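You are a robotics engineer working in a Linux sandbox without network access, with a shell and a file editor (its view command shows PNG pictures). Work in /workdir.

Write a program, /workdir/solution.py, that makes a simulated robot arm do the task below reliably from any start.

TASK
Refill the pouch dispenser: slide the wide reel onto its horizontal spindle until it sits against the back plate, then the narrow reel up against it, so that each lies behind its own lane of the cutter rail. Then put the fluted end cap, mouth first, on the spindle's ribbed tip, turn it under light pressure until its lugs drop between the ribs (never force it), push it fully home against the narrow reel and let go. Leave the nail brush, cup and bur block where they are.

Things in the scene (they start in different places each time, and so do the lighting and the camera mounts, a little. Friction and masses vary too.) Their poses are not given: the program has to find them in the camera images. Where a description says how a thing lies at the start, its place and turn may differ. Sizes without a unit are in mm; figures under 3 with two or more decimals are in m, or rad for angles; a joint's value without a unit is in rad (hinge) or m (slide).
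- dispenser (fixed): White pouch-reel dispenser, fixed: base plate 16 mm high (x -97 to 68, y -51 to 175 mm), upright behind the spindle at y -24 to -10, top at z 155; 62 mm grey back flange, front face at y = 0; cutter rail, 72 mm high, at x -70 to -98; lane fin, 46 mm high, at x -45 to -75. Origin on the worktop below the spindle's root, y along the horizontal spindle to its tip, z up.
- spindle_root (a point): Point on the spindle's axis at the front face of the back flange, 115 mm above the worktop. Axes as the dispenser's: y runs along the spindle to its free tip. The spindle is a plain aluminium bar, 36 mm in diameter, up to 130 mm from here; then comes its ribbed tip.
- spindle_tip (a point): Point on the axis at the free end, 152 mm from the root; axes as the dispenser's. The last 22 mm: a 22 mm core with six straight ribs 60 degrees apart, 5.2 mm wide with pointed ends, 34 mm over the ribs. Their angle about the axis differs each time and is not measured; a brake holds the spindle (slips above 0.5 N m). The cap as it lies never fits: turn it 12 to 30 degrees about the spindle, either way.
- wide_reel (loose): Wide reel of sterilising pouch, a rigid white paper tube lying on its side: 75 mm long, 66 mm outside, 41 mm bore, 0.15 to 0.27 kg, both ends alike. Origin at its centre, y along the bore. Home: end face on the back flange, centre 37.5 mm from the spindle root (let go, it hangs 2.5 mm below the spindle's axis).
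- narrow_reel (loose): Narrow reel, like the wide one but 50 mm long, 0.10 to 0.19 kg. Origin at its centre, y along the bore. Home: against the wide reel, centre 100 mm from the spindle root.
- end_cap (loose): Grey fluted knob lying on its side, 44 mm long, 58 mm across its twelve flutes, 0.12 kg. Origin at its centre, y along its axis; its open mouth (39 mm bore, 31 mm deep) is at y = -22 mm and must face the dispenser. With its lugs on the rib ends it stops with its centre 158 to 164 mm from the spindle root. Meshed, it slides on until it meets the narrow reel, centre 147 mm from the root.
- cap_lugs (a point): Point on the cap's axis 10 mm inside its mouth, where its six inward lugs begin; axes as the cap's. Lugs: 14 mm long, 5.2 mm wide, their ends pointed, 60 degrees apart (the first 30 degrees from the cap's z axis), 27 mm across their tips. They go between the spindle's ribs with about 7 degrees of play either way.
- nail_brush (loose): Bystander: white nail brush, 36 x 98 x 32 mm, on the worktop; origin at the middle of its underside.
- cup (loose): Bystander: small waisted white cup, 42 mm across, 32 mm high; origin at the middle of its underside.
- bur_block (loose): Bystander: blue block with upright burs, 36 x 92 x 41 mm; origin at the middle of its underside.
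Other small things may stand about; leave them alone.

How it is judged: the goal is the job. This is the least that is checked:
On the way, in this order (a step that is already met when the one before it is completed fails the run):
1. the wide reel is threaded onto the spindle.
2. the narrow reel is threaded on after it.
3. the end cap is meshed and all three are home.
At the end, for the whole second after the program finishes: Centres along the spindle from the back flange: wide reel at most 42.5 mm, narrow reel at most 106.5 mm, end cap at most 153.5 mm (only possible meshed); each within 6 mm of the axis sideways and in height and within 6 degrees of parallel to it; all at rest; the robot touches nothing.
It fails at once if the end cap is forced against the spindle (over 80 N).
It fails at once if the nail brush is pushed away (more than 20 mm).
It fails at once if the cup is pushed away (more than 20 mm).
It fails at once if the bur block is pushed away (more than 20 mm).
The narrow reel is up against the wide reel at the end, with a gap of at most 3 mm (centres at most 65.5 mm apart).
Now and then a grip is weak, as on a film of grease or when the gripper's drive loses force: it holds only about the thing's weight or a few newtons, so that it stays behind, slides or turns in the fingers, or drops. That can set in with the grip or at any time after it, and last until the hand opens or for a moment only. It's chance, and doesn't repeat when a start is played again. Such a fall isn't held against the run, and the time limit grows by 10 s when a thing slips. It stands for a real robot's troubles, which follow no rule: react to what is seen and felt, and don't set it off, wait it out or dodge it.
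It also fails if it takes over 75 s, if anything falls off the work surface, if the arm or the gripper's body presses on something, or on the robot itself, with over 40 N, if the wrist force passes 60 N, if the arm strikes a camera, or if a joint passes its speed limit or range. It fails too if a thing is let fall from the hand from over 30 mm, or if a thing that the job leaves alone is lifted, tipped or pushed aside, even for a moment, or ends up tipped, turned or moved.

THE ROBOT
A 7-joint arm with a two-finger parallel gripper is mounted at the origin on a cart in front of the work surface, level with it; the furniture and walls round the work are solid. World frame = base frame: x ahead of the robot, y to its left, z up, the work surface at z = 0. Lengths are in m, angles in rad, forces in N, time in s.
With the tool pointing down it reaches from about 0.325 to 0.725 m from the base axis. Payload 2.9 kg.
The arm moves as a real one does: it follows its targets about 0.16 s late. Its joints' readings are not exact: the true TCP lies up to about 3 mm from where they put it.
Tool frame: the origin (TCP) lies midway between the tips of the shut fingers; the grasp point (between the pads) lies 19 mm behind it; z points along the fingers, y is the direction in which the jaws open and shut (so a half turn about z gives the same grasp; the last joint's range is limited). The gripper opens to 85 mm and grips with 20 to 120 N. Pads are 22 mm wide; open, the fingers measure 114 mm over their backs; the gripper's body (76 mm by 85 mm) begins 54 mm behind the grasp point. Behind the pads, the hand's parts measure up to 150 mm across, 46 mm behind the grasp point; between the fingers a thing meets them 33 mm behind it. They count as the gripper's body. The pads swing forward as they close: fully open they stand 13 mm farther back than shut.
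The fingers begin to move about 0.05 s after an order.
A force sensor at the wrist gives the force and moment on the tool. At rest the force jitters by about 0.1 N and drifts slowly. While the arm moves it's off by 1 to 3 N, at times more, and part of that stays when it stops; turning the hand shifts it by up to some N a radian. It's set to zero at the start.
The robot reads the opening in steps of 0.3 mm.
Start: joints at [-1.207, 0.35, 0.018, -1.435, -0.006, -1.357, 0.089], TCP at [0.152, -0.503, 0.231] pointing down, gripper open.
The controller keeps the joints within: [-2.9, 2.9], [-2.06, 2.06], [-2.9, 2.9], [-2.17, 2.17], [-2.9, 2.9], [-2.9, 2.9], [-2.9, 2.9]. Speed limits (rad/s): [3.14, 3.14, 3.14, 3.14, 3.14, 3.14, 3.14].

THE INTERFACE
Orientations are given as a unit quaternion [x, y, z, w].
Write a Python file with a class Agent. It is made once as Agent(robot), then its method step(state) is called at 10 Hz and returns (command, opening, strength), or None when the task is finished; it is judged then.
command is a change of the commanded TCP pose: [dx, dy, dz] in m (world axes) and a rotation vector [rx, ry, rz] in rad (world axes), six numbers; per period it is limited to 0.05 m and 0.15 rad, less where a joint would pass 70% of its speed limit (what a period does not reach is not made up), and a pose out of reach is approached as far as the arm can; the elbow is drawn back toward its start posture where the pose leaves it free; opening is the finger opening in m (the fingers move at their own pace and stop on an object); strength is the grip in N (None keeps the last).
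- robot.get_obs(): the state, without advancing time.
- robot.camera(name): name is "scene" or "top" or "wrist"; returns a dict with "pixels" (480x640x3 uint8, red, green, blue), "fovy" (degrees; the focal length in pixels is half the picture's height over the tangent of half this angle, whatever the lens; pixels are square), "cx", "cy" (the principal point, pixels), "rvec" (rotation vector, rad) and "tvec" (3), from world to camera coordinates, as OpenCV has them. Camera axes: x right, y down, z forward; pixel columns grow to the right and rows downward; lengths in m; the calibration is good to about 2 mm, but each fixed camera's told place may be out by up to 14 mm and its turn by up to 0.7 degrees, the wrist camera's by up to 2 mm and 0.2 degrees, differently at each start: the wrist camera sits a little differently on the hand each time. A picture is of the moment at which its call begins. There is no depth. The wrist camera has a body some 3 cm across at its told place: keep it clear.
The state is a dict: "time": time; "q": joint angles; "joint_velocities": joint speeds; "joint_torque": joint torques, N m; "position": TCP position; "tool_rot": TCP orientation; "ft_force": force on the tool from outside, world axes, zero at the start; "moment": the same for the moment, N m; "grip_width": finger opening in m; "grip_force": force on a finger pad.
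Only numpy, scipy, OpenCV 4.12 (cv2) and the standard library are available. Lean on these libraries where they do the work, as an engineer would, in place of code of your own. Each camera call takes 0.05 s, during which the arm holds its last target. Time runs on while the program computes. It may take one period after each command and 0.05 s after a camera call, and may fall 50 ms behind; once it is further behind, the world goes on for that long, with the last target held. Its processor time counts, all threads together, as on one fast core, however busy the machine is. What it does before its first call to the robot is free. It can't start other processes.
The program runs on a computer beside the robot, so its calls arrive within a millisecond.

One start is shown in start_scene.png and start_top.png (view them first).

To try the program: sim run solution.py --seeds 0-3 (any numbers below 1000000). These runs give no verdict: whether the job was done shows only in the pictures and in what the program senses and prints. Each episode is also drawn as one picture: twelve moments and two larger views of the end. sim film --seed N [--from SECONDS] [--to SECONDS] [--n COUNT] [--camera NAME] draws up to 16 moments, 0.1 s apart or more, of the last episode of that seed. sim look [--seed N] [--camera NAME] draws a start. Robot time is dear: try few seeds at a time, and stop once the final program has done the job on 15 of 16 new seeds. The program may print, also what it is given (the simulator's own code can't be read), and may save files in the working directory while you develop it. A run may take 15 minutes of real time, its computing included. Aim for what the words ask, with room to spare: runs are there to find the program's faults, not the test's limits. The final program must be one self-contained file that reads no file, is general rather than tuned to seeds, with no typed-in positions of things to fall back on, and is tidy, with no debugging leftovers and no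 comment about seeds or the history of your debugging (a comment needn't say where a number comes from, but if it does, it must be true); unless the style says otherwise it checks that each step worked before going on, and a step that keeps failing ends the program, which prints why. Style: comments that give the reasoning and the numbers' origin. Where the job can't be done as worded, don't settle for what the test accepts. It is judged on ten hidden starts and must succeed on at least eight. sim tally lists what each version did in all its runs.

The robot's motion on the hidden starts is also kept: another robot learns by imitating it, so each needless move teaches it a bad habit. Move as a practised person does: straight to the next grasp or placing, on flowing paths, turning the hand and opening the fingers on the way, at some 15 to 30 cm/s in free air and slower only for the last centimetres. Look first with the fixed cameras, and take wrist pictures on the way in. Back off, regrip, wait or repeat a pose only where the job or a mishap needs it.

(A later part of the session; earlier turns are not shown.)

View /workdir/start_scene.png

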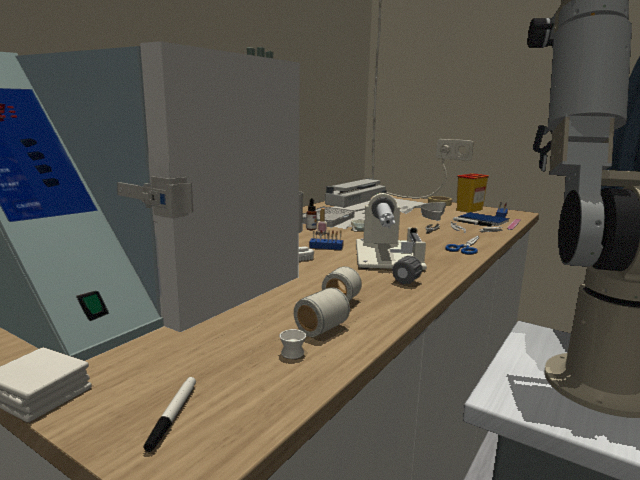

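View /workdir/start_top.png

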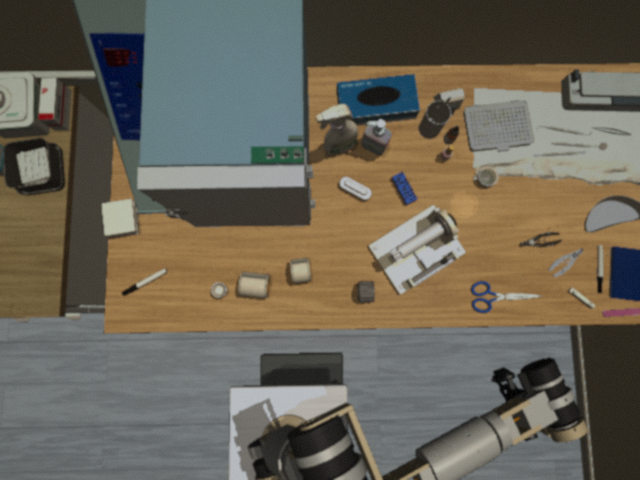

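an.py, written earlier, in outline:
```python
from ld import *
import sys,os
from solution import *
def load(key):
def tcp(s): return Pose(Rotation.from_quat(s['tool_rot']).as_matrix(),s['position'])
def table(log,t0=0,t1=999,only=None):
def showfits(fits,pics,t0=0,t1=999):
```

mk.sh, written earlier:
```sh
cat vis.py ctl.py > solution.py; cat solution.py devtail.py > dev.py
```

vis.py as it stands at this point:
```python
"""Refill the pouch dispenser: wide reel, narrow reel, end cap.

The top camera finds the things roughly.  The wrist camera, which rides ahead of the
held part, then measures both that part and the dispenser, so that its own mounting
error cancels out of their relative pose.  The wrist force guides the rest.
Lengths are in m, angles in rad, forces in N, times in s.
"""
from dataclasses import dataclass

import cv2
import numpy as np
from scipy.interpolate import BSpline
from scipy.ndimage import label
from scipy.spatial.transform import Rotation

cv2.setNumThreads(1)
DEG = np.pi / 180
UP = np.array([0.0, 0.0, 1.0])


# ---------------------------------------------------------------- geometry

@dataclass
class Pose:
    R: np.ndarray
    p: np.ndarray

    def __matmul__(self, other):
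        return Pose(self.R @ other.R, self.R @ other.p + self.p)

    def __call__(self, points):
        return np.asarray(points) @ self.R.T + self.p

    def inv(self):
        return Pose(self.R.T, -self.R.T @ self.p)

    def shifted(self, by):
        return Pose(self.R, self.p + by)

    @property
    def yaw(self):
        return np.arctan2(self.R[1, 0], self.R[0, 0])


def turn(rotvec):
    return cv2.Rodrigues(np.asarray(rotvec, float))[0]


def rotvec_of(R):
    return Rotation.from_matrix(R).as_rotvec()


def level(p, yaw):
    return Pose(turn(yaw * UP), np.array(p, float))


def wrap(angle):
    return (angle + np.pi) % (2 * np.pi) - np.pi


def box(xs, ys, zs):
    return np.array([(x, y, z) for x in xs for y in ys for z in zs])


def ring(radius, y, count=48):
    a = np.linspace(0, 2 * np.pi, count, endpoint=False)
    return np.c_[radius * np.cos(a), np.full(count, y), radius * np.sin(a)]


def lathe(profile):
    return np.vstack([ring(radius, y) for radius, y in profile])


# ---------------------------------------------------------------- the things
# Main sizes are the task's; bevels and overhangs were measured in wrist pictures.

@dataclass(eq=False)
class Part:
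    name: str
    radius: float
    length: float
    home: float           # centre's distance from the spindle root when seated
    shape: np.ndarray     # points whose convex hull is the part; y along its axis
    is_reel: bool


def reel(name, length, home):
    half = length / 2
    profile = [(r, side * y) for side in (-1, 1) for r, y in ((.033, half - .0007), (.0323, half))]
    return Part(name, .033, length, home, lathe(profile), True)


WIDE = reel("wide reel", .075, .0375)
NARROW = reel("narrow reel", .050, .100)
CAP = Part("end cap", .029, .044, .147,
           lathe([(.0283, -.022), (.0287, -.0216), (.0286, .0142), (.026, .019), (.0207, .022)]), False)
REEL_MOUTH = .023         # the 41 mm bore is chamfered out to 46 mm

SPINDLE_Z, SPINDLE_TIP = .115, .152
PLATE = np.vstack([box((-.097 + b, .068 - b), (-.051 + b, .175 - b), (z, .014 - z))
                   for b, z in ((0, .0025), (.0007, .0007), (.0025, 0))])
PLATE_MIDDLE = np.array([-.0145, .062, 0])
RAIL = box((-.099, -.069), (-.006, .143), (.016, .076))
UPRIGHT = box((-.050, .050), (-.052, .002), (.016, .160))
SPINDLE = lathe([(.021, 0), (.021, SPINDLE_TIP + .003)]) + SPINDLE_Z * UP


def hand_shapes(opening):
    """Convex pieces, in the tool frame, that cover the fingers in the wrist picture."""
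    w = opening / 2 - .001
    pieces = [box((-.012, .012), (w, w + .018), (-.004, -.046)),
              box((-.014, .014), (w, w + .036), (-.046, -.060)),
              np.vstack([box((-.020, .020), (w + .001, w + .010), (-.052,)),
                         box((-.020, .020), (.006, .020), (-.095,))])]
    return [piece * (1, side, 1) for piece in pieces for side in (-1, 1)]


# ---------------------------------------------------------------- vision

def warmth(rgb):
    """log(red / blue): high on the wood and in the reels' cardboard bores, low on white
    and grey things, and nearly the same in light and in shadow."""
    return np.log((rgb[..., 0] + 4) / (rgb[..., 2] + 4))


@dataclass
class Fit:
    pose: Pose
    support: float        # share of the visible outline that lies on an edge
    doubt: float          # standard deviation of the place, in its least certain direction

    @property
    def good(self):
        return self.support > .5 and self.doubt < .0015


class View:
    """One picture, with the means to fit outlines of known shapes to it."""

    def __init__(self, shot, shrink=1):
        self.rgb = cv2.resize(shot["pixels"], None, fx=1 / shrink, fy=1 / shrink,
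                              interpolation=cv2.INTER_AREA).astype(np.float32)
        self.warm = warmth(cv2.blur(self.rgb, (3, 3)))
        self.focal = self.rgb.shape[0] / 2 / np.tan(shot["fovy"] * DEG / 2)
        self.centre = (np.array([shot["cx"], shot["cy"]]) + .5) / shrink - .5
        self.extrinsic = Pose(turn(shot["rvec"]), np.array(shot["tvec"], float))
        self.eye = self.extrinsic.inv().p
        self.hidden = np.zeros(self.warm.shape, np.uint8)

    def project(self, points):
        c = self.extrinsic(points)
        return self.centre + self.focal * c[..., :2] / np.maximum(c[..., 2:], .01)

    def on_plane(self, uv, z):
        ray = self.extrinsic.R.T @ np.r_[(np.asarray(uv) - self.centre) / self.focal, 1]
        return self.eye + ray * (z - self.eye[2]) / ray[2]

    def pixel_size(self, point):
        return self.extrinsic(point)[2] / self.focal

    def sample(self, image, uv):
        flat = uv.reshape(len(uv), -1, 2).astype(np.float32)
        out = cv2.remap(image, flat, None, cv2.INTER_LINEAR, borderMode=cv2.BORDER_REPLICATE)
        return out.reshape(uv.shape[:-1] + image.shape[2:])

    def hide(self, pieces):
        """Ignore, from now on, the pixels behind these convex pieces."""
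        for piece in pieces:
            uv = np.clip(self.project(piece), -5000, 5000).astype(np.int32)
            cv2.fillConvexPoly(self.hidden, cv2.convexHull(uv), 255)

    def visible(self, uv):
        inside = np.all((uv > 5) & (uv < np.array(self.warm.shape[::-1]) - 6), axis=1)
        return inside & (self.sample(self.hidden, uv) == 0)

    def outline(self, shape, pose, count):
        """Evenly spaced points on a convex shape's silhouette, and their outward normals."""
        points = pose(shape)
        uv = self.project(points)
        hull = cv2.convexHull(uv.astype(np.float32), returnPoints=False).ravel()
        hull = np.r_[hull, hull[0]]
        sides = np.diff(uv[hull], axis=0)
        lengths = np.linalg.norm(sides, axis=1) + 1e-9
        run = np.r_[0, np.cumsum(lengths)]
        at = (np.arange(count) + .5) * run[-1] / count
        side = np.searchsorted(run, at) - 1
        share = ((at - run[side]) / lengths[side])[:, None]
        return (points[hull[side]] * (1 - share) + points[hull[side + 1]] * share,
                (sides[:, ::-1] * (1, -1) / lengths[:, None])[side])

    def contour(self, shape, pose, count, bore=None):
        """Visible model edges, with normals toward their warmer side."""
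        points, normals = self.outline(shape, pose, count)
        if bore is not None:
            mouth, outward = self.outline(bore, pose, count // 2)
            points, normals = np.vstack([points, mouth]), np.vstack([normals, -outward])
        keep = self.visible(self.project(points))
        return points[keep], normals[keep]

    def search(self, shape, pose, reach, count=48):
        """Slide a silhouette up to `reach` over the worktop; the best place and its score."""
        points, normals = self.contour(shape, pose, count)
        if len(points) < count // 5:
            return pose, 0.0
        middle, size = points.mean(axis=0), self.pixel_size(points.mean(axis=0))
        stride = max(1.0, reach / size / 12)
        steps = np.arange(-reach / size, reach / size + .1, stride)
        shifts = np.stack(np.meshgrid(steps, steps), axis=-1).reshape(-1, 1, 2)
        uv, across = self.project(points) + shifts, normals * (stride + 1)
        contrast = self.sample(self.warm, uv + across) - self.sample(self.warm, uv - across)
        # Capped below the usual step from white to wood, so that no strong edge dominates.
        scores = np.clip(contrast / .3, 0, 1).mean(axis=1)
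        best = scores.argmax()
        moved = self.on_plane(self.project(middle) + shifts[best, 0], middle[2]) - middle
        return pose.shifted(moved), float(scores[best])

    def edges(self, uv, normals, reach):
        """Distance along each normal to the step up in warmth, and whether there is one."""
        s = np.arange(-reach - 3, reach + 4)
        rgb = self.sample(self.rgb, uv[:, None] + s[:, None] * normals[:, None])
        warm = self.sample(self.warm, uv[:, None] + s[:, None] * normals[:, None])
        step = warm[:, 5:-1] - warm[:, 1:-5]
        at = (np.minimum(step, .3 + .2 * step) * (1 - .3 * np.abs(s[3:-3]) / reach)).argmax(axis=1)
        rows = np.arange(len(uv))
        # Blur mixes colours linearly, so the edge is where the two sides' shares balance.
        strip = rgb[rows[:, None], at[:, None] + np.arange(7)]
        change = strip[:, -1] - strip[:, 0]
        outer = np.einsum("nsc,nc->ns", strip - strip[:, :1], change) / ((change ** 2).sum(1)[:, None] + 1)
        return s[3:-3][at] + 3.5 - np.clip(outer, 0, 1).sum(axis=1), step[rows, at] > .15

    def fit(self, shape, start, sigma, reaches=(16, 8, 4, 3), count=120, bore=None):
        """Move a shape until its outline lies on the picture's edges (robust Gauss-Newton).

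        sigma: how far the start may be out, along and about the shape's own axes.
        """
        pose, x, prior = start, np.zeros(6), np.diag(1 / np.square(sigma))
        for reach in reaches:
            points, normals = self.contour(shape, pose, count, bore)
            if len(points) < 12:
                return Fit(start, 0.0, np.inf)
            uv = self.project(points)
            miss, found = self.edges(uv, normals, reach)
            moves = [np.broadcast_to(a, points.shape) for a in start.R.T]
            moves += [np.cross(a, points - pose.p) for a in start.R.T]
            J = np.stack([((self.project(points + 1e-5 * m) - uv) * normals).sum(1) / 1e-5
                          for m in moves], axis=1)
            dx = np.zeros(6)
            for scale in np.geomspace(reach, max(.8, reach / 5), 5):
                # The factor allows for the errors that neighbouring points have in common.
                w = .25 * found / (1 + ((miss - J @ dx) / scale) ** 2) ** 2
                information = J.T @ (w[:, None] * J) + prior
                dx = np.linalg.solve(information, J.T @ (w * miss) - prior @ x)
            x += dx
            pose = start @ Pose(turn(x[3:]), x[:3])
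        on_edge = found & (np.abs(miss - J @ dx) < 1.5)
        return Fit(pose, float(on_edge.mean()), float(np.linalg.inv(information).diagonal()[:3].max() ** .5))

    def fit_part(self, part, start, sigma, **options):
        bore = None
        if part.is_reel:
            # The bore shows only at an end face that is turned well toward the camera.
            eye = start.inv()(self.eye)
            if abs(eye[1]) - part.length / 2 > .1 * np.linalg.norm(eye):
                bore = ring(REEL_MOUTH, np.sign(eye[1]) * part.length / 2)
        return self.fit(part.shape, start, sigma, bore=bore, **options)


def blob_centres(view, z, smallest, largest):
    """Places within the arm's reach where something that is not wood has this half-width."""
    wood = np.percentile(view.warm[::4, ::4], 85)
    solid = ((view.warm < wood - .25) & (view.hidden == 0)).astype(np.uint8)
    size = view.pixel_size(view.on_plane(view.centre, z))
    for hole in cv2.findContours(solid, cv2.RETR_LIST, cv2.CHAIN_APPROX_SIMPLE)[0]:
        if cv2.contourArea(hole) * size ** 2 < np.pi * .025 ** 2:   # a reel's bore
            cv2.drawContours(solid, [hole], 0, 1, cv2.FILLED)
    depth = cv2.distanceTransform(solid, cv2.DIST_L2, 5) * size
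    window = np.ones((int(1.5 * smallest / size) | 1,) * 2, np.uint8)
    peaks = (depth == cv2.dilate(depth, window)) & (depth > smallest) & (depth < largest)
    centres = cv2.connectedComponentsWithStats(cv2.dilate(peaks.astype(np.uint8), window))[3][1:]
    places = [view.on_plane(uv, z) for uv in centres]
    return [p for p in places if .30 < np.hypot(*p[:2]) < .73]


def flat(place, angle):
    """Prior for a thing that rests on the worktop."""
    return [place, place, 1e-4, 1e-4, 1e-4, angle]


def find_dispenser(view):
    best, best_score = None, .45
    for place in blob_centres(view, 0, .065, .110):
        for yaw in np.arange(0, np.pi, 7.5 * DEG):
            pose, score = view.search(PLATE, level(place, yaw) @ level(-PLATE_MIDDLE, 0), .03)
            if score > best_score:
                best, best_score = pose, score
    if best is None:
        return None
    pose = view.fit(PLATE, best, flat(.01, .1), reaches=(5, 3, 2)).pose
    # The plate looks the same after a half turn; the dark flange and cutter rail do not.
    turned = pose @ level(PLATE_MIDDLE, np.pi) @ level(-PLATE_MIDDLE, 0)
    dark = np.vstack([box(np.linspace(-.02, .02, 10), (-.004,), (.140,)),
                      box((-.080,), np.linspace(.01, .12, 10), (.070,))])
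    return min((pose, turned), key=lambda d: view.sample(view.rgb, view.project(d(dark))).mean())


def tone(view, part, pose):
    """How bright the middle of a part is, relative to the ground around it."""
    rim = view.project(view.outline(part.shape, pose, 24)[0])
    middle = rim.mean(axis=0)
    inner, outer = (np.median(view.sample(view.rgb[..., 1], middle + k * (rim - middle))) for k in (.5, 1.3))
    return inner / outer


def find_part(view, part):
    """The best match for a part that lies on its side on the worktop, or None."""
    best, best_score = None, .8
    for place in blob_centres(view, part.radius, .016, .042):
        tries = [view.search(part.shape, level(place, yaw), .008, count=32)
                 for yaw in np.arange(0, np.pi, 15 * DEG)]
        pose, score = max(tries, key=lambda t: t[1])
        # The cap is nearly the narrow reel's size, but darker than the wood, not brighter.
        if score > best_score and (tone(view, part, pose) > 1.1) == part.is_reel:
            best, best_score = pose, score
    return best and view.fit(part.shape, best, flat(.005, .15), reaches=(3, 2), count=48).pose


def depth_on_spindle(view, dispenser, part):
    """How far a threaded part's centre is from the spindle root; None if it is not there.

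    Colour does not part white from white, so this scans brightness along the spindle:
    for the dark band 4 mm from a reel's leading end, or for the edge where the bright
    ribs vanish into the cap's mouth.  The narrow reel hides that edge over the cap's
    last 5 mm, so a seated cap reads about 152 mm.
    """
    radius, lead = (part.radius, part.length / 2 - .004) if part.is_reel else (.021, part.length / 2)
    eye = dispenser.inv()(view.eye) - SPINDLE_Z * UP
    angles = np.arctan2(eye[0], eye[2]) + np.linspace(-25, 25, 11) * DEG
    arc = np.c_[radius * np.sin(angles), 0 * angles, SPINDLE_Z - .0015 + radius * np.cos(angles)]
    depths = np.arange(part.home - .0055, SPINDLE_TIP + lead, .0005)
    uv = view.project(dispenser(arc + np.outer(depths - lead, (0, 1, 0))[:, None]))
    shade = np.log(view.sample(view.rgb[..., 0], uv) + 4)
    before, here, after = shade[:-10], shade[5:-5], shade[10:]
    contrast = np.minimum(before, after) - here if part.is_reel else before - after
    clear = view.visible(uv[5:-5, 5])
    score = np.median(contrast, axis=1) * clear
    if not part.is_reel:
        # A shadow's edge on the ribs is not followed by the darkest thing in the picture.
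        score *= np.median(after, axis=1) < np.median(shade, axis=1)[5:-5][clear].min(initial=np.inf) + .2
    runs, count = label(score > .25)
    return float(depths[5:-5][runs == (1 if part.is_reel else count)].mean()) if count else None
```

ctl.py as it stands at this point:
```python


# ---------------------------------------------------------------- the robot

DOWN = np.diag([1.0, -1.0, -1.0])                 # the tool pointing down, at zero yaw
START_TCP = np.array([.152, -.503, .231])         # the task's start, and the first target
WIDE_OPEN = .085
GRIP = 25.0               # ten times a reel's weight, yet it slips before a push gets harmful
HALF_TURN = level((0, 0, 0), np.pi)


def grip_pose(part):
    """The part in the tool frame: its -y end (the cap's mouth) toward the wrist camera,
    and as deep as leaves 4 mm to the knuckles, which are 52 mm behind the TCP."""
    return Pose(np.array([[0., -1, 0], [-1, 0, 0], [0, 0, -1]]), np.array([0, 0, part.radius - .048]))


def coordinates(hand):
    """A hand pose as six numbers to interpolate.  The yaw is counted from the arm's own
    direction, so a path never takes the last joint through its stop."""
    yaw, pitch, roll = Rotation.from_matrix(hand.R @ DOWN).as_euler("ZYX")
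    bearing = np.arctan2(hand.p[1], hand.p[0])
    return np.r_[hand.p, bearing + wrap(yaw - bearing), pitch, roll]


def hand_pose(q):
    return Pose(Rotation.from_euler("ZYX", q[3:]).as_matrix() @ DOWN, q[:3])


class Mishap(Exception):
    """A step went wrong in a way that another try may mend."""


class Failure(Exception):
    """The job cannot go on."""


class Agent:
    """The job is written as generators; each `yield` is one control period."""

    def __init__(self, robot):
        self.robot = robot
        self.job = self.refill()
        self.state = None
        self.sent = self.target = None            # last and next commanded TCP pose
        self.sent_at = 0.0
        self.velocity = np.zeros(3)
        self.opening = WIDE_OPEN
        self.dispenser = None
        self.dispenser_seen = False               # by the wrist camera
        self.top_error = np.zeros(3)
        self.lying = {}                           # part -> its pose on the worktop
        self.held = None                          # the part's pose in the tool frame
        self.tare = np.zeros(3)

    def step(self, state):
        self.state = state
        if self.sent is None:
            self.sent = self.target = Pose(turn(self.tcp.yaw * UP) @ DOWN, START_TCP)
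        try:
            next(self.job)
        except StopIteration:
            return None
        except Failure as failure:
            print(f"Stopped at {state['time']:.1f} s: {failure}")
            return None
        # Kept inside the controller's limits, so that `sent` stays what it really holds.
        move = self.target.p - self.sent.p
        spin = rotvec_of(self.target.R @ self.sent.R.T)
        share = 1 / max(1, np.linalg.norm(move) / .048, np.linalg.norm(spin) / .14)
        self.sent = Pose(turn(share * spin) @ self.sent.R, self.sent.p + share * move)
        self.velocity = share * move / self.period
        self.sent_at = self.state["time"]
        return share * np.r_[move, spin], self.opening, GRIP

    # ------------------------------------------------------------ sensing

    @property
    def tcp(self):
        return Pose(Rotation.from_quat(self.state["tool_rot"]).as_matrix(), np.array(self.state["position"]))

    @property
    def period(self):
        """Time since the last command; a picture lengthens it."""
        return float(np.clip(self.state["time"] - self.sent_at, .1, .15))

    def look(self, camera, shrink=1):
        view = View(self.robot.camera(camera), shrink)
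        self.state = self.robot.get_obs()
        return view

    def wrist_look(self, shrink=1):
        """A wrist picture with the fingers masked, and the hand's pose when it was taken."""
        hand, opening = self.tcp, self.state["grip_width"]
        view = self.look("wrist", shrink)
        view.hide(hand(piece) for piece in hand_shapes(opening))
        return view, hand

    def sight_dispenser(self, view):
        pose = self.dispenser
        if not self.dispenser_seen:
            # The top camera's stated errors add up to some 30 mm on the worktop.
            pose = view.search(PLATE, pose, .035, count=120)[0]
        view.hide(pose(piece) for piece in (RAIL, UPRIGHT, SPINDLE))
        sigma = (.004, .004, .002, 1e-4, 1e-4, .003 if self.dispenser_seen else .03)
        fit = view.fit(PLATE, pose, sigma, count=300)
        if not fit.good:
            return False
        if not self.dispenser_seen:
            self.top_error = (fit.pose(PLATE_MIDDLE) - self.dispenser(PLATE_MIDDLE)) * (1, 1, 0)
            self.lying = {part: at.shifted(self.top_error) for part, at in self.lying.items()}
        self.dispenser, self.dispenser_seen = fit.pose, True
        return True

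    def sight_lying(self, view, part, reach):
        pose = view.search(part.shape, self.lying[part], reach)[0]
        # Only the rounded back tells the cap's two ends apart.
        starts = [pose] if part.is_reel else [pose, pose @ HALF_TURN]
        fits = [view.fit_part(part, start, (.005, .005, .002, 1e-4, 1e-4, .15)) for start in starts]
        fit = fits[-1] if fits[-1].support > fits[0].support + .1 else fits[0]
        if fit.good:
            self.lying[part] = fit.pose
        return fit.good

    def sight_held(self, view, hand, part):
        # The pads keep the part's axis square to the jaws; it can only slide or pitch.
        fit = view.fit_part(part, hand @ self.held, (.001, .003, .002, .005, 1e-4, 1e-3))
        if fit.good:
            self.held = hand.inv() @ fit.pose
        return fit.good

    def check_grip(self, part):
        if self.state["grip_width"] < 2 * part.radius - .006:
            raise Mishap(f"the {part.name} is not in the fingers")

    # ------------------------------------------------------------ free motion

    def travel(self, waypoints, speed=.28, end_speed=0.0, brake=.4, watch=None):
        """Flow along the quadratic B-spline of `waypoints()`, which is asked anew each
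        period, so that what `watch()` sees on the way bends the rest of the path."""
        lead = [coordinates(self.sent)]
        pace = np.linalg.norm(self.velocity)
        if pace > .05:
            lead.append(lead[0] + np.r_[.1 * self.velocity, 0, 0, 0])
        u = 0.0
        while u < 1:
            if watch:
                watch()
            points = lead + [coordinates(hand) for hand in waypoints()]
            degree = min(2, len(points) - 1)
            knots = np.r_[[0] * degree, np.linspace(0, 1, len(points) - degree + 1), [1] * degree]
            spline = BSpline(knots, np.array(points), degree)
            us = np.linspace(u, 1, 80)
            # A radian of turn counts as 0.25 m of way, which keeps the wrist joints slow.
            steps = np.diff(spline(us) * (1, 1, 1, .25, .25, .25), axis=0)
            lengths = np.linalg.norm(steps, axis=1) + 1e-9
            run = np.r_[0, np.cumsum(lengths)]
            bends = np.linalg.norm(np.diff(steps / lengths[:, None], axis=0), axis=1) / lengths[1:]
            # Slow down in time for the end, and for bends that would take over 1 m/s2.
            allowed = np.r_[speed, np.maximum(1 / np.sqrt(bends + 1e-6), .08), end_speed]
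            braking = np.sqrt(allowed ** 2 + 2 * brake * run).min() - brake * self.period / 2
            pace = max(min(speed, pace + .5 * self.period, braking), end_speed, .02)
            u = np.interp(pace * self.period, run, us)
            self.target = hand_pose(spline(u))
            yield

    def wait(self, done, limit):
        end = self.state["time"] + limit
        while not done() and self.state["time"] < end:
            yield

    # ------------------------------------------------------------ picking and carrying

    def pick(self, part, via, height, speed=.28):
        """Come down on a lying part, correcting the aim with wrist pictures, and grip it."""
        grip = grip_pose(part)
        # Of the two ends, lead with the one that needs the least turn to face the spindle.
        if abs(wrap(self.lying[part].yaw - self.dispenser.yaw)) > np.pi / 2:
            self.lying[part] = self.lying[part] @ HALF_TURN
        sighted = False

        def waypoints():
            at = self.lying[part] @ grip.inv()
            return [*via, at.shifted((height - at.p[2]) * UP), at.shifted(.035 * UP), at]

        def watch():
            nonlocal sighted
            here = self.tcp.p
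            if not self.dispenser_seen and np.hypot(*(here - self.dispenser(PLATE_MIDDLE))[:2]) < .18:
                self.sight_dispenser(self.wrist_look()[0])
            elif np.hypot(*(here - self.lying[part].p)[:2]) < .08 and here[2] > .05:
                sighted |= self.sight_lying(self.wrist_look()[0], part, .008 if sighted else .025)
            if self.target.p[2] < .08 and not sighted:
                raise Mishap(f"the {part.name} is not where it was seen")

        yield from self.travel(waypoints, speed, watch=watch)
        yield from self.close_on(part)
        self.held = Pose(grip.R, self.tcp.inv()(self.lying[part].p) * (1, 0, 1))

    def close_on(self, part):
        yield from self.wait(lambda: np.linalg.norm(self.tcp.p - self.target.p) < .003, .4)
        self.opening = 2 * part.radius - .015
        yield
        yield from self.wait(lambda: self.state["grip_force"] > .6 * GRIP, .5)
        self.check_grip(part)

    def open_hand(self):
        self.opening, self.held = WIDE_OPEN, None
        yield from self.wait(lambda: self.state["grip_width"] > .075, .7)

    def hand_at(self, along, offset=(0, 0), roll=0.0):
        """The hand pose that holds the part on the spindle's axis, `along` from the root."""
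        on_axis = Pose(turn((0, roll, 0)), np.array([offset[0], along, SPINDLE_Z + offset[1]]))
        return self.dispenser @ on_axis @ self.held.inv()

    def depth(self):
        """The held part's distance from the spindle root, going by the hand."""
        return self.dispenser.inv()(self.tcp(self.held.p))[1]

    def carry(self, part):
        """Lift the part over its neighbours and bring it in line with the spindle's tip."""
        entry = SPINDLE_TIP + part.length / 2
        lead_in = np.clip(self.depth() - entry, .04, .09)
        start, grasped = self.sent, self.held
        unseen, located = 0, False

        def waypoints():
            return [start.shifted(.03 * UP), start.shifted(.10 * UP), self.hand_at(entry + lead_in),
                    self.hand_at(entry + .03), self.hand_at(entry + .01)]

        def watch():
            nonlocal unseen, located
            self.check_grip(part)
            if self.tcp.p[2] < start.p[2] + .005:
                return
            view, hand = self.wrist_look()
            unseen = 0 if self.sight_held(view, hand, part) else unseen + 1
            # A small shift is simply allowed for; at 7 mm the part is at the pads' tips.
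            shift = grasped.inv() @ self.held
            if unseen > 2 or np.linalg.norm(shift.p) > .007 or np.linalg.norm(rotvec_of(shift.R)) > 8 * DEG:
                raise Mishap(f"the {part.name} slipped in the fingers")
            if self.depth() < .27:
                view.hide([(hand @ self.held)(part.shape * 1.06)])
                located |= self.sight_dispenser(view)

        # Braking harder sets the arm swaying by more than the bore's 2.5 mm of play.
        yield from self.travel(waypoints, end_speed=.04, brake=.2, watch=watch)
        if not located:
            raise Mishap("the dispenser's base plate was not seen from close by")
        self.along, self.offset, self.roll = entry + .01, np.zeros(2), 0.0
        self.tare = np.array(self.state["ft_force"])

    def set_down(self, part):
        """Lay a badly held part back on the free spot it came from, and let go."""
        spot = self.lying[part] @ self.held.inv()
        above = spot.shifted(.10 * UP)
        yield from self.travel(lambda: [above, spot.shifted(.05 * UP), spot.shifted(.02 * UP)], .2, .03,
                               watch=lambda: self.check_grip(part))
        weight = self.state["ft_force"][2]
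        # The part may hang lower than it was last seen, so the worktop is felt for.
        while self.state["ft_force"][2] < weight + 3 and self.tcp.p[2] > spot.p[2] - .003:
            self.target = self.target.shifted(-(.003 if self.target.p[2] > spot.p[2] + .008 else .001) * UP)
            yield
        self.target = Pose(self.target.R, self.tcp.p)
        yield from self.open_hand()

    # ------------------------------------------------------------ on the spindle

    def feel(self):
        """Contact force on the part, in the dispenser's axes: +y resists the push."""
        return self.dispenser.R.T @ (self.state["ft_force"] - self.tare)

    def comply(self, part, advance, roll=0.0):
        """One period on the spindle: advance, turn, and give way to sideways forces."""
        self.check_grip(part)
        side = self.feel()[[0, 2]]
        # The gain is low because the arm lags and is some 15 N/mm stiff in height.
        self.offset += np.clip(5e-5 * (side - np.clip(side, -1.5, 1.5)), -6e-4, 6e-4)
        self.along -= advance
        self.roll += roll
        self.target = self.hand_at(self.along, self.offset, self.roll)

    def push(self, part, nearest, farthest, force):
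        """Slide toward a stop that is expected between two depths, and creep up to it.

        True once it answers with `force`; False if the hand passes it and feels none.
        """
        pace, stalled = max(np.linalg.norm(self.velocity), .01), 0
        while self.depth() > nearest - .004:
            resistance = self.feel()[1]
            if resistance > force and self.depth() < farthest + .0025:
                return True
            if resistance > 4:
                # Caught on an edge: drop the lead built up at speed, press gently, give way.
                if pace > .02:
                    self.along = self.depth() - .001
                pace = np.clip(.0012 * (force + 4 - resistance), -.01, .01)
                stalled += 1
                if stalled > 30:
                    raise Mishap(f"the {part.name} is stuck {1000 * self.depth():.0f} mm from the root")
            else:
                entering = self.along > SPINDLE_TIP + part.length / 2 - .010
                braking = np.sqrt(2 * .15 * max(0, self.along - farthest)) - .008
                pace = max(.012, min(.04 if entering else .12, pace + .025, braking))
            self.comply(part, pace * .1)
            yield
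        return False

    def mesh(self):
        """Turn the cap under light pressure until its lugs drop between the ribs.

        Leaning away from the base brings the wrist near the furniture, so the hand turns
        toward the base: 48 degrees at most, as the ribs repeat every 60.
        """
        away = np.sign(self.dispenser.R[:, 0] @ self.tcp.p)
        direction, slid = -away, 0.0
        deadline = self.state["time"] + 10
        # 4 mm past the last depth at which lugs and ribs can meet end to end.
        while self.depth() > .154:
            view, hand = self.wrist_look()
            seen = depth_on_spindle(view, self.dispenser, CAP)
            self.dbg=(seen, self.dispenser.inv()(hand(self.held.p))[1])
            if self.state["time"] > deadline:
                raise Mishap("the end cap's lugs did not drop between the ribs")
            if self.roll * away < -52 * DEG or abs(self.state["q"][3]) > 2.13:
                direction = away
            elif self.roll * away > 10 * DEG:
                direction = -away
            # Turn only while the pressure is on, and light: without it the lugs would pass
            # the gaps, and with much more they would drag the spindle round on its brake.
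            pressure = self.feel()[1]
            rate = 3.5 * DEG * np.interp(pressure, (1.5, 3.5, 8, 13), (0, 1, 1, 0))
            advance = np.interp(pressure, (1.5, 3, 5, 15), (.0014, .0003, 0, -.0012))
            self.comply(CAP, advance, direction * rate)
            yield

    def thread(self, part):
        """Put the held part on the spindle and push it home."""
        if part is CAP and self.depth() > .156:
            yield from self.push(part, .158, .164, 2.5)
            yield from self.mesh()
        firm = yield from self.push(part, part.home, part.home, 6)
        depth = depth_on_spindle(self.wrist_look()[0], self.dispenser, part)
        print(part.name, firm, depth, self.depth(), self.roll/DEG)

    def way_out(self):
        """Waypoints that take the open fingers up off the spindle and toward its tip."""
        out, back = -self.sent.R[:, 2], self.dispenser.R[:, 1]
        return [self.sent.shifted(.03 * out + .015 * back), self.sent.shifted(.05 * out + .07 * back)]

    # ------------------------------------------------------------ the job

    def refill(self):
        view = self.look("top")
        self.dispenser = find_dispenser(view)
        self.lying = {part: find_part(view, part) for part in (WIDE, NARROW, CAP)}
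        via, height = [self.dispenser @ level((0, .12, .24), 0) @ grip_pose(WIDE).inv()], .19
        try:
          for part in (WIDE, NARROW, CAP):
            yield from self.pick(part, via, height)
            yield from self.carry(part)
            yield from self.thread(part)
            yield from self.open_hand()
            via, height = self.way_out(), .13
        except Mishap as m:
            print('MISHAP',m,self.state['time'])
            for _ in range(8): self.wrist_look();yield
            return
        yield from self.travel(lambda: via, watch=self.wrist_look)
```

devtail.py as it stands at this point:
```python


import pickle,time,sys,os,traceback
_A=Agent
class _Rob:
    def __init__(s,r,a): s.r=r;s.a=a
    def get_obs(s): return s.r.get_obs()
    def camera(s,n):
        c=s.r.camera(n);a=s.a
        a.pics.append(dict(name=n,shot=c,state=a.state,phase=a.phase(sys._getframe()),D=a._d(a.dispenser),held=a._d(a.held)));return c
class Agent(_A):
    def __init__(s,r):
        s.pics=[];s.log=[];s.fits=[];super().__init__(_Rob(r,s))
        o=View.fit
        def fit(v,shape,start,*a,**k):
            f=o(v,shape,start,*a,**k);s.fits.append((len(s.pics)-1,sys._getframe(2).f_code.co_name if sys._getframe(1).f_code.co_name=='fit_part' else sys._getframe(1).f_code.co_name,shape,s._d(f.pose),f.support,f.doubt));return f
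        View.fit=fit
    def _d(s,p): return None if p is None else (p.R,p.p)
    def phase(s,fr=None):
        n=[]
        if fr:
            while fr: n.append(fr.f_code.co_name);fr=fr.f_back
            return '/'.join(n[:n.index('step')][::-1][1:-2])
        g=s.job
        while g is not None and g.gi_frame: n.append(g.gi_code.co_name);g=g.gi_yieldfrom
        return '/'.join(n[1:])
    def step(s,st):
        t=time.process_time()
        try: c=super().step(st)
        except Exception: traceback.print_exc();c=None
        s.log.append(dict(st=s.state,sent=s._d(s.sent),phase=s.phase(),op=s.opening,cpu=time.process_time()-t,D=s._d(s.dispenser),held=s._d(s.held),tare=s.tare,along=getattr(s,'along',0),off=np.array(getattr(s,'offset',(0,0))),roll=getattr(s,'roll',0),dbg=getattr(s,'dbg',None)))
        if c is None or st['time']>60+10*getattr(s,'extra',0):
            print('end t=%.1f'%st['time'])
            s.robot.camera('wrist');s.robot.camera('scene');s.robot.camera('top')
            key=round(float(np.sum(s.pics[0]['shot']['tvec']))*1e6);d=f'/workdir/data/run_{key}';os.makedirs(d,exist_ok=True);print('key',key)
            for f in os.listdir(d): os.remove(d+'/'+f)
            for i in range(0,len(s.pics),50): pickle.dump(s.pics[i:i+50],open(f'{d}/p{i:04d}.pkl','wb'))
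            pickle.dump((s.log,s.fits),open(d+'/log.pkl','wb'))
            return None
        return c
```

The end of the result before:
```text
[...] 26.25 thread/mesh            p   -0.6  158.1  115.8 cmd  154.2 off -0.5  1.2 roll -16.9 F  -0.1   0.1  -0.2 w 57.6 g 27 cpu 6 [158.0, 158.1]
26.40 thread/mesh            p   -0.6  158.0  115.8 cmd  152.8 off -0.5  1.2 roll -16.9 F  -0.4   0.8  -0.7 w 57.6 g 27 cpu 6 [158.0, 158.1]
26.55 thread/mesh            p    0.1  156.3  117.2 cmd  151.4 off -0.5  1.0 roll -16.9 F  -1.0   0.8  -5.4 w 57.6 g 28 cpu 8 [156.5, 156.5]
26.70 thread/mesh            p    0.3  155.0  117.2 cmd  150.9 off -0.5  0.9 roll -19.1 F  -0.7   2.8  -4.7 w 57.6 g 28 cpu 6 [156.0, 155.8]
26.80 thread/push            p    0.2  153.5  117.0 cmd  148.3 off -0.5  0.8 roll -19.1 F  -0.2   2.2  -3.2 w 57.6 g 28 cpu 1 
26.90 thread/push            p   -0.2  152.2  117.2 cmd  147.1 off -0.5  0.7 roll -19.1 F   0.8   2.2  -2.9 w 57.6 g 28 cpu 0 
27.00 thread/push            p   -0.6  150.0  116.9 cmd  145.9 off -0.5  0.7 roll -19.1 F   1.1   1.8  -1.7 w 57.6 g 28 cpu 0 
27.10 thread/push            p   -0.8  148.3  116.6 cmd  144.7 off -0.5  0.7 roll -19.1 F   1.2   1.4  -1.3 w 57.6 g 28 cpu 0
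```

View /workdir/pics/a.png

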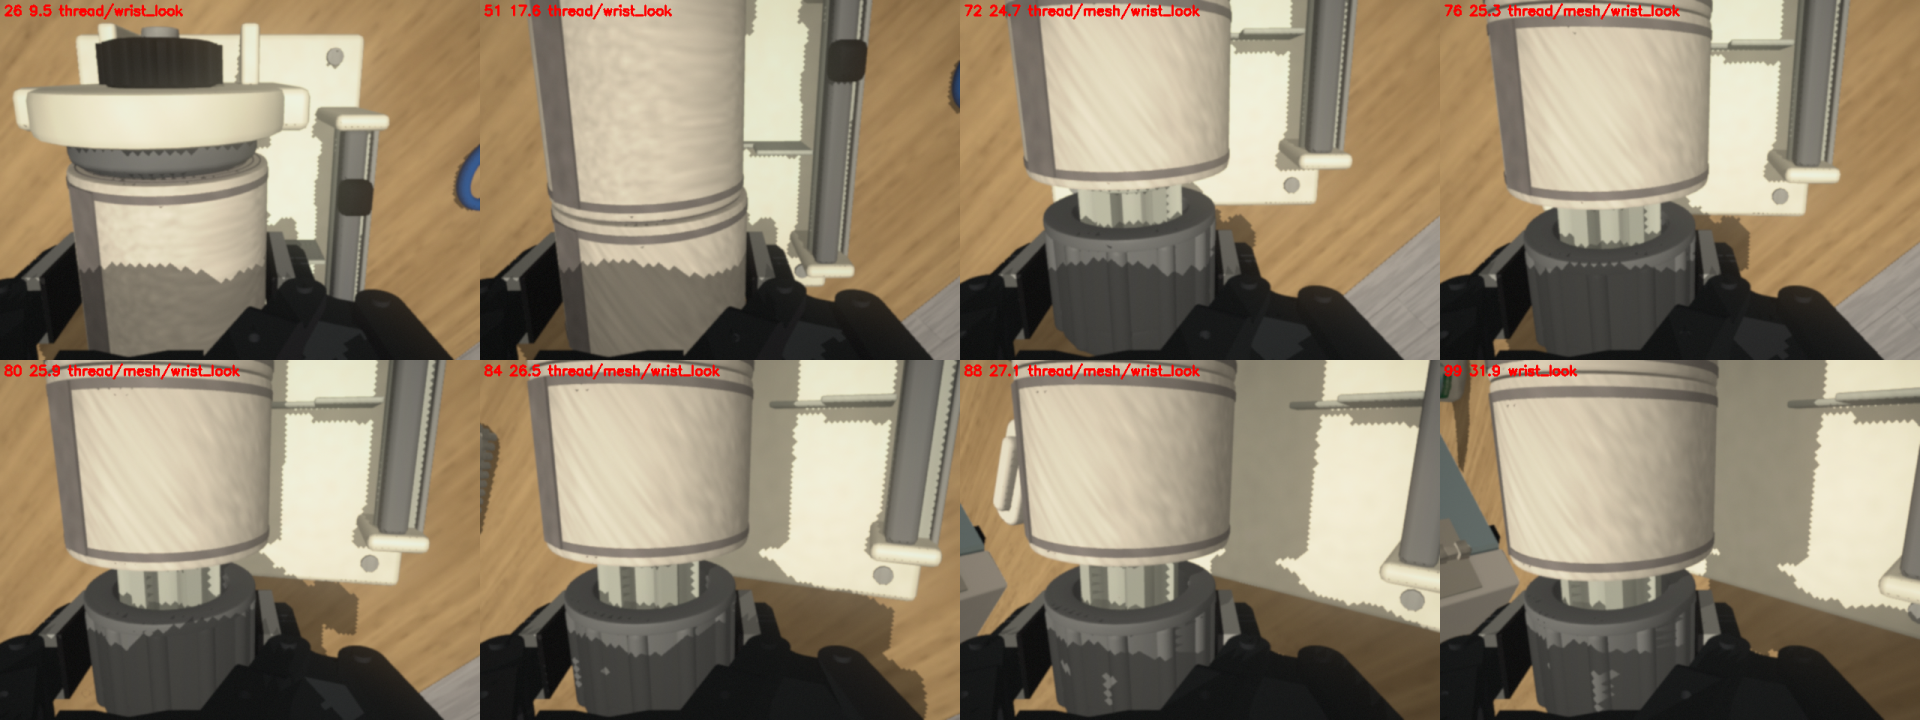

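```bash
cd /workdir; python3 - <<'E'
s=open('vis.py').read()
i=s.index("    depths = np.arange(part.home - .0055")
s=s[:i]+'''    # The scan starts just past the dark marks of whatever the part is to rest against.
    depths = np.arange(part.home + (-.0045 if part.is_reel else 0), SPINDLE_TIP + lead + .005, .0005)
    uv = view.project(dispenser(arc + np.outer(depths - lead, (0, 1, 0))[:, None]))
    shade = np.log(view.sample(view.rgb[..., 0], uv) + 4)
    before, here, after = shade[:-10], shade[5:-5], shade[10:]
    clear = view.visible(uv[5:-5, 5])
    if part.is_reel:
        found = np.median(np.minimum(before, after) - here, axis=1) > .3
    else:
        # A shadow's edge on the ribs does not lead into the darkest thing on the line.
        darkest = np.median(here, axis=1)[clear].min(initial=np.inf)
        found = ((np.median(shade[3:-7] - shade[7:-3], axis=1) > .22)
                 & (np.median(shade[7:-3], axis=1) < darkest + .3))
    runs, count = label(found & clear)
    return float(depths[5:-5][runs == 1].mean()) if count else None
'''
open('vis.py','w').write(s)
E
sh mk.sh; python3 - <<'E'
from an import *
for k in(1771740,1833822,1803141,1786535):
    log,fits,pics=load(k);o=[];n=0
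    for i,p in enumerate(pics):
        if p['phase'].startswith('thread') :
            part=CAP if 'mesh' in p['phase'] or n>1 else (WIDE,NARROW)[n];n+='mesh' not in p['phase']
            v=View(p['shot']);v.hide(tcp(p['state'])(q) for q in hand_shapes(p['state']['grip_width']));D=Pose(*p['D'])
            d=depth_on_spindle(v,D,part);o.append('%s/%.1f'%(d and round(d*1000,1),D.inv()(tcp(p['state'])(p['held'][1]))[1]*1000))
    print(k,*o)
E
```

```text
1771740 38.8/38.5 101.2/100.7 162.2/160.4 162.2/158.5 163.2/157.8 163.2/156.6 163.8/155.4 163.8/155.1 163.8/155.0 163.5/154.9 163.8/154.9 163.8/155.0 163.8/155.1 164.0/155.0 164.5/155.3 165.2/155.4 165.2/155.4 165.2/155.2 164.8/154.6 164.5/154.5 164.2/154.5 163.8/154.5
1833822 38.8/38.3 101.2/100.6 163.0/162.9 162.8/162.7 162.2/162.4 161.8/162.3 161.8/162.4 161.8/162.3 161.2/161.9 160.2/160.5 159.2/159.6 159.2/158.7 158.8/158.1 158.8/158.1 157.2/156.5 156.8/155.8 151.8/147.4
1803141 38.8/38.1 100.8/100.2 163.2/163.2 162.8/162.9 162.2/162.8 161.8/162.5 161.2/162.3 160.8/161.7 160.2/161.0 159.2/159.8 158.8/157.9 158.8/157.5 158.2/157.5 158.8/158.0 157.8/157.6 155.8/155.2 151.8/146.7
1786535 38.8/38.0 100.8/100.4 161.8/161.5 161.2/161.3 160.8/161.0 160.8/160.9 160.2/160.9 160.0/160.5 158.8/159.5 157.5/157.5 156.8/156.5 156.8/156.0 156.5/155.8 156.2/155.4 152.2/147.1
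```

```bash
cd /workdir; python3 - <<'E'
s=open('vis.py').read()
s=s.replace("SPINDLE_Z - .0015 + radius","SPINDLE_Z + radius")
i=s.index("def find_part");j=s.index("def depth_on_spindle")
s=s[:i]+'''def find_part(view, part, least=.8, plausible=lambda place: True):
    """The best match for a part that lies on its side on the worktop, or None."""
    best, best_score = None, least
    for place in filter(plausible, blob_centres(view, part.radius, .016, .042)):
        tries = [view.search(part.shape, level(place, yaw), .008, count=32)
                 for yaw in np.arange(0, np.pi, 15 * DEG)]
        pose, score = max(tries, key=lambda t: t[1])
        # The cap is nearly the narrow reel's size, but darker than the wood, not brighter.
        if score > best_score and (tone(view, part, pose) > 1.1) == part.is_reel:
            best, best_score = pose, score
    return best and view.fit(part.shape, best, flat(.005, .15), reaches=(3, 2), count=48).pose


'''+s[j:]
open('vis.py','w').write(s)

s=open('ctl.py').read()
s=s.replace('''    """The part in the tool frame: its -y end (the cap's mouth) toward the wrist camera,
    and as deep as leaves 4 mm to the knuckles, which are 52 mm behind the TCP."""
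    return Pose(np.array([[0., -1, 0], [-1, 0, 0], [0, 0, -1]]), np.array([0, 0, part.radius - .048]))
''','''    """The part in the tool frame: its -y end (the cap's mouth) toward the wrist camera,
    and as deep as leaves 4 mm to the knuckles, which are 52 mm behind the TCP.  The cap
    is taken 2 mm toward its closed, heavier end."""
    return Pose(np.array([[0., -1, 0], [-1, 0, 0], [0, 0, -1]]),
                np.array([0 if part.is_reel else .002, 0, part.radius - .048]))
''')
i=s.index("    def mesh(self):")
s=s[:i]+'''    def mesh(self):
        """Turn the cap under light pressure until its lugs drop between the ribs.

        Leaning away from the base brings the wrist near the furniture, so the hand turns
        toward the base: 48 degrees at most, as the ribs repeat every 60.
        """
        away = np.sign(self.dispenser.R[:, 0] @ self.tcp.p)
        direction, slid = -away, 0.0
        deadline = self.state["time"] + 12
        while self.depth() > CAP_MESHED:
            # A cap that slides back in the fingers feels just like one that drops in.
            by_hand, seen = self.depth(), self.sight_threaded(CAP)
            self.dbg=(seen,by_hand)
            if seen is not None and seen > max(by_hand + .002, CAP_MESHED + .002):
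                self.held = self.held @ level((0, seen - by_hand, 0), 0)
                self.along, slid = seen, slid + seen - by_hand
            # After 10 mm the pads would meet the narrow reel before the cap does.
            if slid > .010:
                raise Mishap("the end cap slid back in the fingers")
            if self.state["time"] > deadline:
                raise Mishap("the end cap's lugs did not drop between the ribs")
            if self.roll * away < -52 * DEG or abs(self.state["q"][3]) > ELBOW_LIMIT:
                direction = away
            elif self.roll * away > 10 * DEG:
                direction = -away
            # Turn only while the pressure is on, and light: without it the lugs would pass
            # the gaps, and with much more they would drag the spindle round on its brake.
            pressure = self.feel()[1]
            rate = 3.5 * DEG * np.interp(pressure, (1.5, 3.5, 8, 13), (0, 1, 1, 0))
            advance = np.interp(pressure, (1.5, 3, 5, 15), (.0014, .0003, 0, -.0012))
            self.comply(CAP, advance, direction * rate)
            yield

    def thread(self, part):
        """Slide the held part home, and check in a picture that it got there."""
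        if part is CAP and self.along > CAP_MESHED + .002:
            yield from self.push(part, *CAP_ON_RIBS, 2.5)
            yield from self.mesh()
        firm = yield from self.push(part, part.home, part.home, 6)
        seen = self.sight_threaded(part)
        print(part.name, firm, seen, round(self.depth(),4), round(self.roll/DEG))
        if part.is_reel:
            # A reel that slid in the fingers only at its stop is home all the same.
            seated = seen is not None and seen < part.home + (.0035 if firm else .0015)
        else:
            seated = seen is not None and seen < CAP_MESHED + .001 and firm
        if not seated:
            raise Mishap(f"the {part.name} did not go fully home")

    def way_out(self):
        """Waypoints that take the open fingers up off the spindle and toward its tip."""
        out, back = -self.sent.R[:, 2], self.dispenser.R[:, 1]
        return [self.sent.shifted(.03 * out + .015 * back), self.sent.shifted(.05 * out + .07 * back)]

    # ------------------------------------------------------------ after a mishap

    def regrip(self, part, depth):
        """Take hold again of a part that hangs on the spindle."""
        self.held, self.along = grip_pose(part), depth
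        self.offset = np.array([0, -.002 if part.is_reel else -.001])
        at = self.hand_at(depth, self.offset, self.roll)
        astride = self.sent.p[2] < at.p[2] + .02
        above = [] if astride else [at.shifted(-.10 * at.R[:, 2]), at.shifted(-.05 * at.R[:, 2])]
        yield from self.travel(lambda: [*above, at], .15)
        self.tare = np.array(self.state["ft_force"])
        yield from self.close_on(part)

    def back_off(self, part):
        """Draw a part that is still in the fingers straight off the spindle's tip."""
        while self.along < SPINDLE_TIP + part.length / 2 + .025:
            self.comply(part, -.005)
            yield

    def find_again(self, part, view, error):
        """Look for a dropped part among whatever has changed since the first picture."""
        view.hide(self.dispenser.shifted(-error)(piece) for piece in (PLATE, RAIL, UPRIGHT, SPINDLE))
        view.hide(at.shifted(-error)(other.shape) for other, at in self.lying.items() if other is not part)

        def plausible(place):
            place = place + error - self.top_error
            was = self.first_view.sample(self.first_view.warm, self.first_view.project(place[None]))[0]
            return was > self.first_view.wood - .2 or any(
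                np.linalg.norm(place - p) < .06 for p in self.first_places)

        pose = find_part(view, part, .55, plausible)
        if pose:
            self.lying[part] = pose.shifted(error)
        return pose is not None

    def recover(self, part):
        """Get the hand empty and find the part: its depth if it is threaded, else None."""
        self.target = Pose(self.sent.R, self.sent.p)
        # Short of these depths a part would not stay on the spindle by itself.
        safe = SPINDLE_TIP - .012 if part.is_reel else CAP_MESHED + .001
        if self.along is not None:
            seen = self.sight_threaded(part)
            if seen is not None and seen < safe:
                yield from self.open_hand()
                return seen
        lifted = self.held is not None and self.tcp(self.held.p)[2] > self.lying[part].p[2] + .010
        try:
            if lifted and self.along is not None:
                yield from self.back_off(part)
            if lifted:
                yield from self.set_down(part)
        except Mishap as mishap:
            print(f"{self.state['time']:.1f} s: {mishap}")
        yield from self.open_hand()
        self.roll, was_threading, self.along = 0.0, self.along is not None, None
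        if self.sight_lying(self.wrist_look()[0], part, .015):
            return None
        # From 0.22 m up the wrist camera takes in about 0.3 by 0.4 m of the worktop.
        start = self.sent
        rise = start.shifted(-.05 * start.R[:, 2])
        lookout = hand_pose(coordinates(rise) * (1, 1, 0, 1, 0, 0) + (0, 0, .22, 0, 0, 0))
        yield from self.travel(lambda: [rise, lookout])
        yield from self.wait(lambda: abs(self.tcp.p[2] - lookout.p[2]) < .005, .5)
        seen = self.sight_threaded(part) if was_threading else None
        if seen is not None and seen < safe:
            return seen
        if self.find_again(part, self.wrist_look(shrink=3)[0], np.zeros(3)):
            return None
        # The arm hides the parts' ground from the top camera until it swings aside.
        aside = Pose(turn(-35 * DEG * UP), np.zeros(3)) @ lookout
        yield from self.travel(lambda: [aside])
        yield from self.wait(lambda: np.linalg.norm(self.tcp.p - aside.p) < .02, .5)
        if self.find_again(part, self.look("top"), self.top_error):
            return None
        raise Failure(f"the {part.name} is nowhere to be seen lying on its side")

    # ------------------------------------------------------------ the job

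    def survey(self):
        view = self.first_view = self.look("top")
        self.dispenser = find_dispenser(view)
        if self.dispenser is None:
            raise Failure("the top camera does not show the dispenser")
        for part in PARTS:
            self.lying[part] = find_part(view, part)
            if self.lying[part] is None:
                raise Failure(f"the top camera does not show the {part.name}")
            self.first_places.append(self.lying[part].p)

    def load(self, part, via, height):
        """Bring one part from the worktop to its place on the spindle."""
        depth, speed = None, .28
        for _ in range(TRIES):
            try:
                if depth is None:
                    self.along = None
                    yield from self.pick(part, via, height, speed)
                    yield from self.carry(part)
                else:
                    yield from self.regrip(part, depth)
                yield from self.thread(part)
                yield from self.open_hand()
                del self.lying[part]
                return
            except Mishap as mishap:
                print(f"{self.state['time']:.1f} s: {mishap}")
            depth = yield from self.recover(part)
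            via, height, speed = [], max(self.sent.p[2], .09), .18
        raise Failure(f"the {part.name} was not seated in {TRIES} tries")

    def refill(self):
        self.survey()
        # The first reach swings over the dispenser, which gives the wrist camera a look.
        via, height = [self.dispenser @ level((0, .12, .24), 0) @ grip_pose(WIDE).inv()], .19
        for part in PARTS:
            yield from self.load(part, via, height)
            via, height = self.way_out(), .13
        yield from self.travel(lambda: via[:1], .15)
        yield from self.wait(lambda: np.linalg.norm(self.tcp.p - self.target.p) < .005, .5)
'''
s=s.replace('''    def check_grip(''','''    def sight_threaded(self, part):
        return depth_on_spindle(self.wrist_look()[0], self.dispenser, part)

    def check_grip(''')
s=s.replace('''HALF_TURN = level''','''ELBOW_LIMIT = 2.13        # just inside the fourth joint's 2.17
TRIES = 5
HALF_TURN = level''')
s=s.replace('''        self.tare = np.zeros(3)

''','''        self.first_view, self.first_places = None, []
        self.along = None                         # commanded depth, while on the spindle
        self.offset, self.roll = np.zeros(2), 0.0  # ... and sideways give, and turn about it
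        self.tare = np.zeros(3)

''',1)
s=s.replace('''            return [*via, at.shifted((height - at.p[2]) * UP), at.shifted(.035 * UP), at]
''','''            return [at] if astride else [*via, at.shifted((height - at.p[2]) * UP), at.shifted(.035 * UP), at]
''').replace('''        sighted = False

''','''        # After a slip the open fingers may still be on either side of the part.
        gap = self.lying[part].inv() @ self.sent @ grip
        sighted = astride = abs(gap.p[0]) < .007 and abs(gap.p[1]) < .02 and gap.p[2] < .05 and abs(gap.yaw) < .2
        if not astride and self.sent.p[2] < .08:
            via = [self.sent.shifted(.04 * UP), self.sent.shifted(.12 * UP)]

''')
s=s.replace('''        above = spot.shifted(.10 * UP)
        yield from self.travel(lambda: [above, spot.shifted(.05 * UP), spot.shifted(.02 * UP)], .2, .03,
                               watch=lambda: self.check_grip(part))
''','''        heights = (.10, .05, .015) if np.hypot(*(self.sent.p - spot.p)[:2]) > .015 else (.015,)
        yield from self.travel(lambda: [spot.shifted(h * UP) for h in heights], .2, .03,
                               watch=lambda: self.check_grip(part))
''')
open('ctl.py','w').write(s)
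s=open('vis.py').read()
s=s.replace("REEL_MOUTH = .023","PARTS = (WIDE, NARROW, CAP)\nCAP_ON_RIBS = (.158, .164)   # depths at which lugs and ribs can meet end to end\nCAP_MESHED = .154         # clear of those by more than the arm's error\nREEL_MOUTH = .023")
s=s.replace("    wood = np.percentile(view.warm[::4, ::4], 85)\n","").replace("view.warm < wood - .25","view.warm < view.wood - .25")
s=s.replace('''    def project(self, points):''','''    @property
    def wood(self):
        """The worktop's warmth: it fills over a quarter of the picture, and little is warmer."""
        return np.percentile(self.warm[::4, ::4], 85)

    def project(self, points):''')
open('vis.py','w').write(s)
s=open('devtail.py').read()
s=s.replace("along=getattr(s,'along',0)","along=s.along or 0").replace("st['time']>60+","st['time']>80+")
open('devtail.py','w').write(s)
E
sh mk.sh; sim run dev.py --seeds 5-12
```

```text
seed 5: ran (28.58 s, 0.18 s of it while the program computed)
  peaks (forces smoothed over 0.04 s; joint_speed as a share of its limit): {'wrist_N': 12.05, 'joint_speed': 0.42}
  printed:
    wide reel True 0.038250000000000006 0.0386 0
    narrow reel True 0.10049999999999999 0.101 0
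    end cap True 0.15125 0.1468 -23
    end t=27.1
    key 1805405
seed 6: ran (29.98 s, 0.23 s of it while the program computed)
  peaks (forces smoothed over 0.04 s; joint_speed as a share of its limit): {'wrist_N': 18.89, 'joint_speed': 0.34}
  printed:
    wide reel True 0.038500000000000006 0.0384 0
    narrow reel True 0.10075 0.1009 0
    end cap True 0.1515 0.1465 -41
    end t=28.4
    key 1763872
seed 7: ran (28.14 s, 0.09 s of it while the program computed)
  peaks (forces smoothed over 0.04 s; joint_speed as a share of its limit): {'wrist_N': 11.17, 'joint_speed': 0.4}
  printed:
    wide reel True 0.037750000000000006 0.038 0
    narrow reel True 0.10025 0.1005 0
    end cap True 0.15125 0.1469 -22
    end t=26.7
    key 1743537
seed 8: ran (30.74 s, 0.19 s of it while the program computed)
  peaks (forces smoothed over 0.04 s; joint_speed as a share of its limit): {'wrist_N': 12.65, 'joint_speed': 0.39}
  printed:
    wide reel True 0.03875000000000001 0.0386 0
    narrow reel True 0.10100000000000002 0.1009 0
    end cap True 0.152 0.1474 -23
    end t=29.2
    key 1797856
seed 9: ran (74.58 s, 0.18 s of it while the program computed)
  peaks (forces smoothed over 0.04 s; joint_speed as a share of its limit): {'wrist_N': 14.63, 'joint_speed': 0.41}
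  printed:
    wide reel True 0.03950000000000001 0.0395 0
    narrow reel True 0.10200000000000001 0.1017 0
    end cap True 0.1665 0.1478 -20
    27.6 s: the end cap did not go fully home
    42.0 s: the end cap is stuck 151 mm from the root
    46.2 s: the end cap is stuck 152 mm from the root
    end cap True 0.16525 0.1475 -20
    57.6 s: the end cap did not go fully home
    end cap True 0.166 0.1477 -20
    68.5 s: the end cap did not go fully home
    Stopped at 73.0 s: the end cap was not seated in 5 tries
    end t=73.0
    key 1818628
seed 10: stopped at 75.00 s: out of time (75.0 s, 0.1 s of it while the program computed)
  peaks (forces smoothed over 0.04 s; joint_speed as a share of its limit): {'wrist_N': 19.61, 'joint_speed': 0.35}
  printed:
    wide reel True 0.038000000000000006 0.0381 0
    narrow reel True 0.10025 0.1006 0
    end cap True 0.16675 0.1462 -45
    29.1 s: the end cap did not go fully home
    end cap True 0.164 0.1459 -52
    43.8 s: the end cap did not go fully home
    end cap True 0.1655 0.1461 -49
    58.4 s: the end cap did not go fully home
    end cap True 0.166 0.1459 -49
    73.2 s: the end cap did not go fully home
seed 11: ran (29.47 s, 0.17 s of it while the program computed)
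  peaks (forces smoothed over 0.04 s; joint_speed as a share of its limit): {'wrist_N': 14.09, 'joint_speed': 0.38}
  printed:
    wide reel True 0.038250000000000006 0.0384 0
    narrow reel True 0.10075 0.1011 0
    end cap True 0.15175 0.1477 -18
    end t=27.9
    key 1762618
seed 12: ran (27.85 s, 0.1 s of it while the program computed)
  peaks (forces smoothed over 0.04 s; joint_speed as a share of its limit): {'wrist_N': 15.43, 'joint_speed': 0.35}
  printed:
    wide reel True 0.038250000000000006 0.0382 0
    narrow reel True 0.10025 0.1007 0
    end cap True 0.15125 0.147 -17
    end t=26.4
    key 1784942
seed 5 drawn, picture: /workdir/pics/film_30_5.png
seed 6 drawn, picture: /workdir/pics/film_30_6.png
seed 7 drawn, picture: /workdir/pics/film_30_7.png
seed 8 drawn, picture: /workdir/pics/film_30_8.png
seed 9 drawn, picture: /workdir/pics/film_30_9.png
seed 10 drawn, picture: /workdir/pics/film_30_10.png
seed 11 drawn, picture: /workdir/pics/film_30_11.png
seed 12 drawn, picture: /workdir/pics/film_30_12.png
8 run
```

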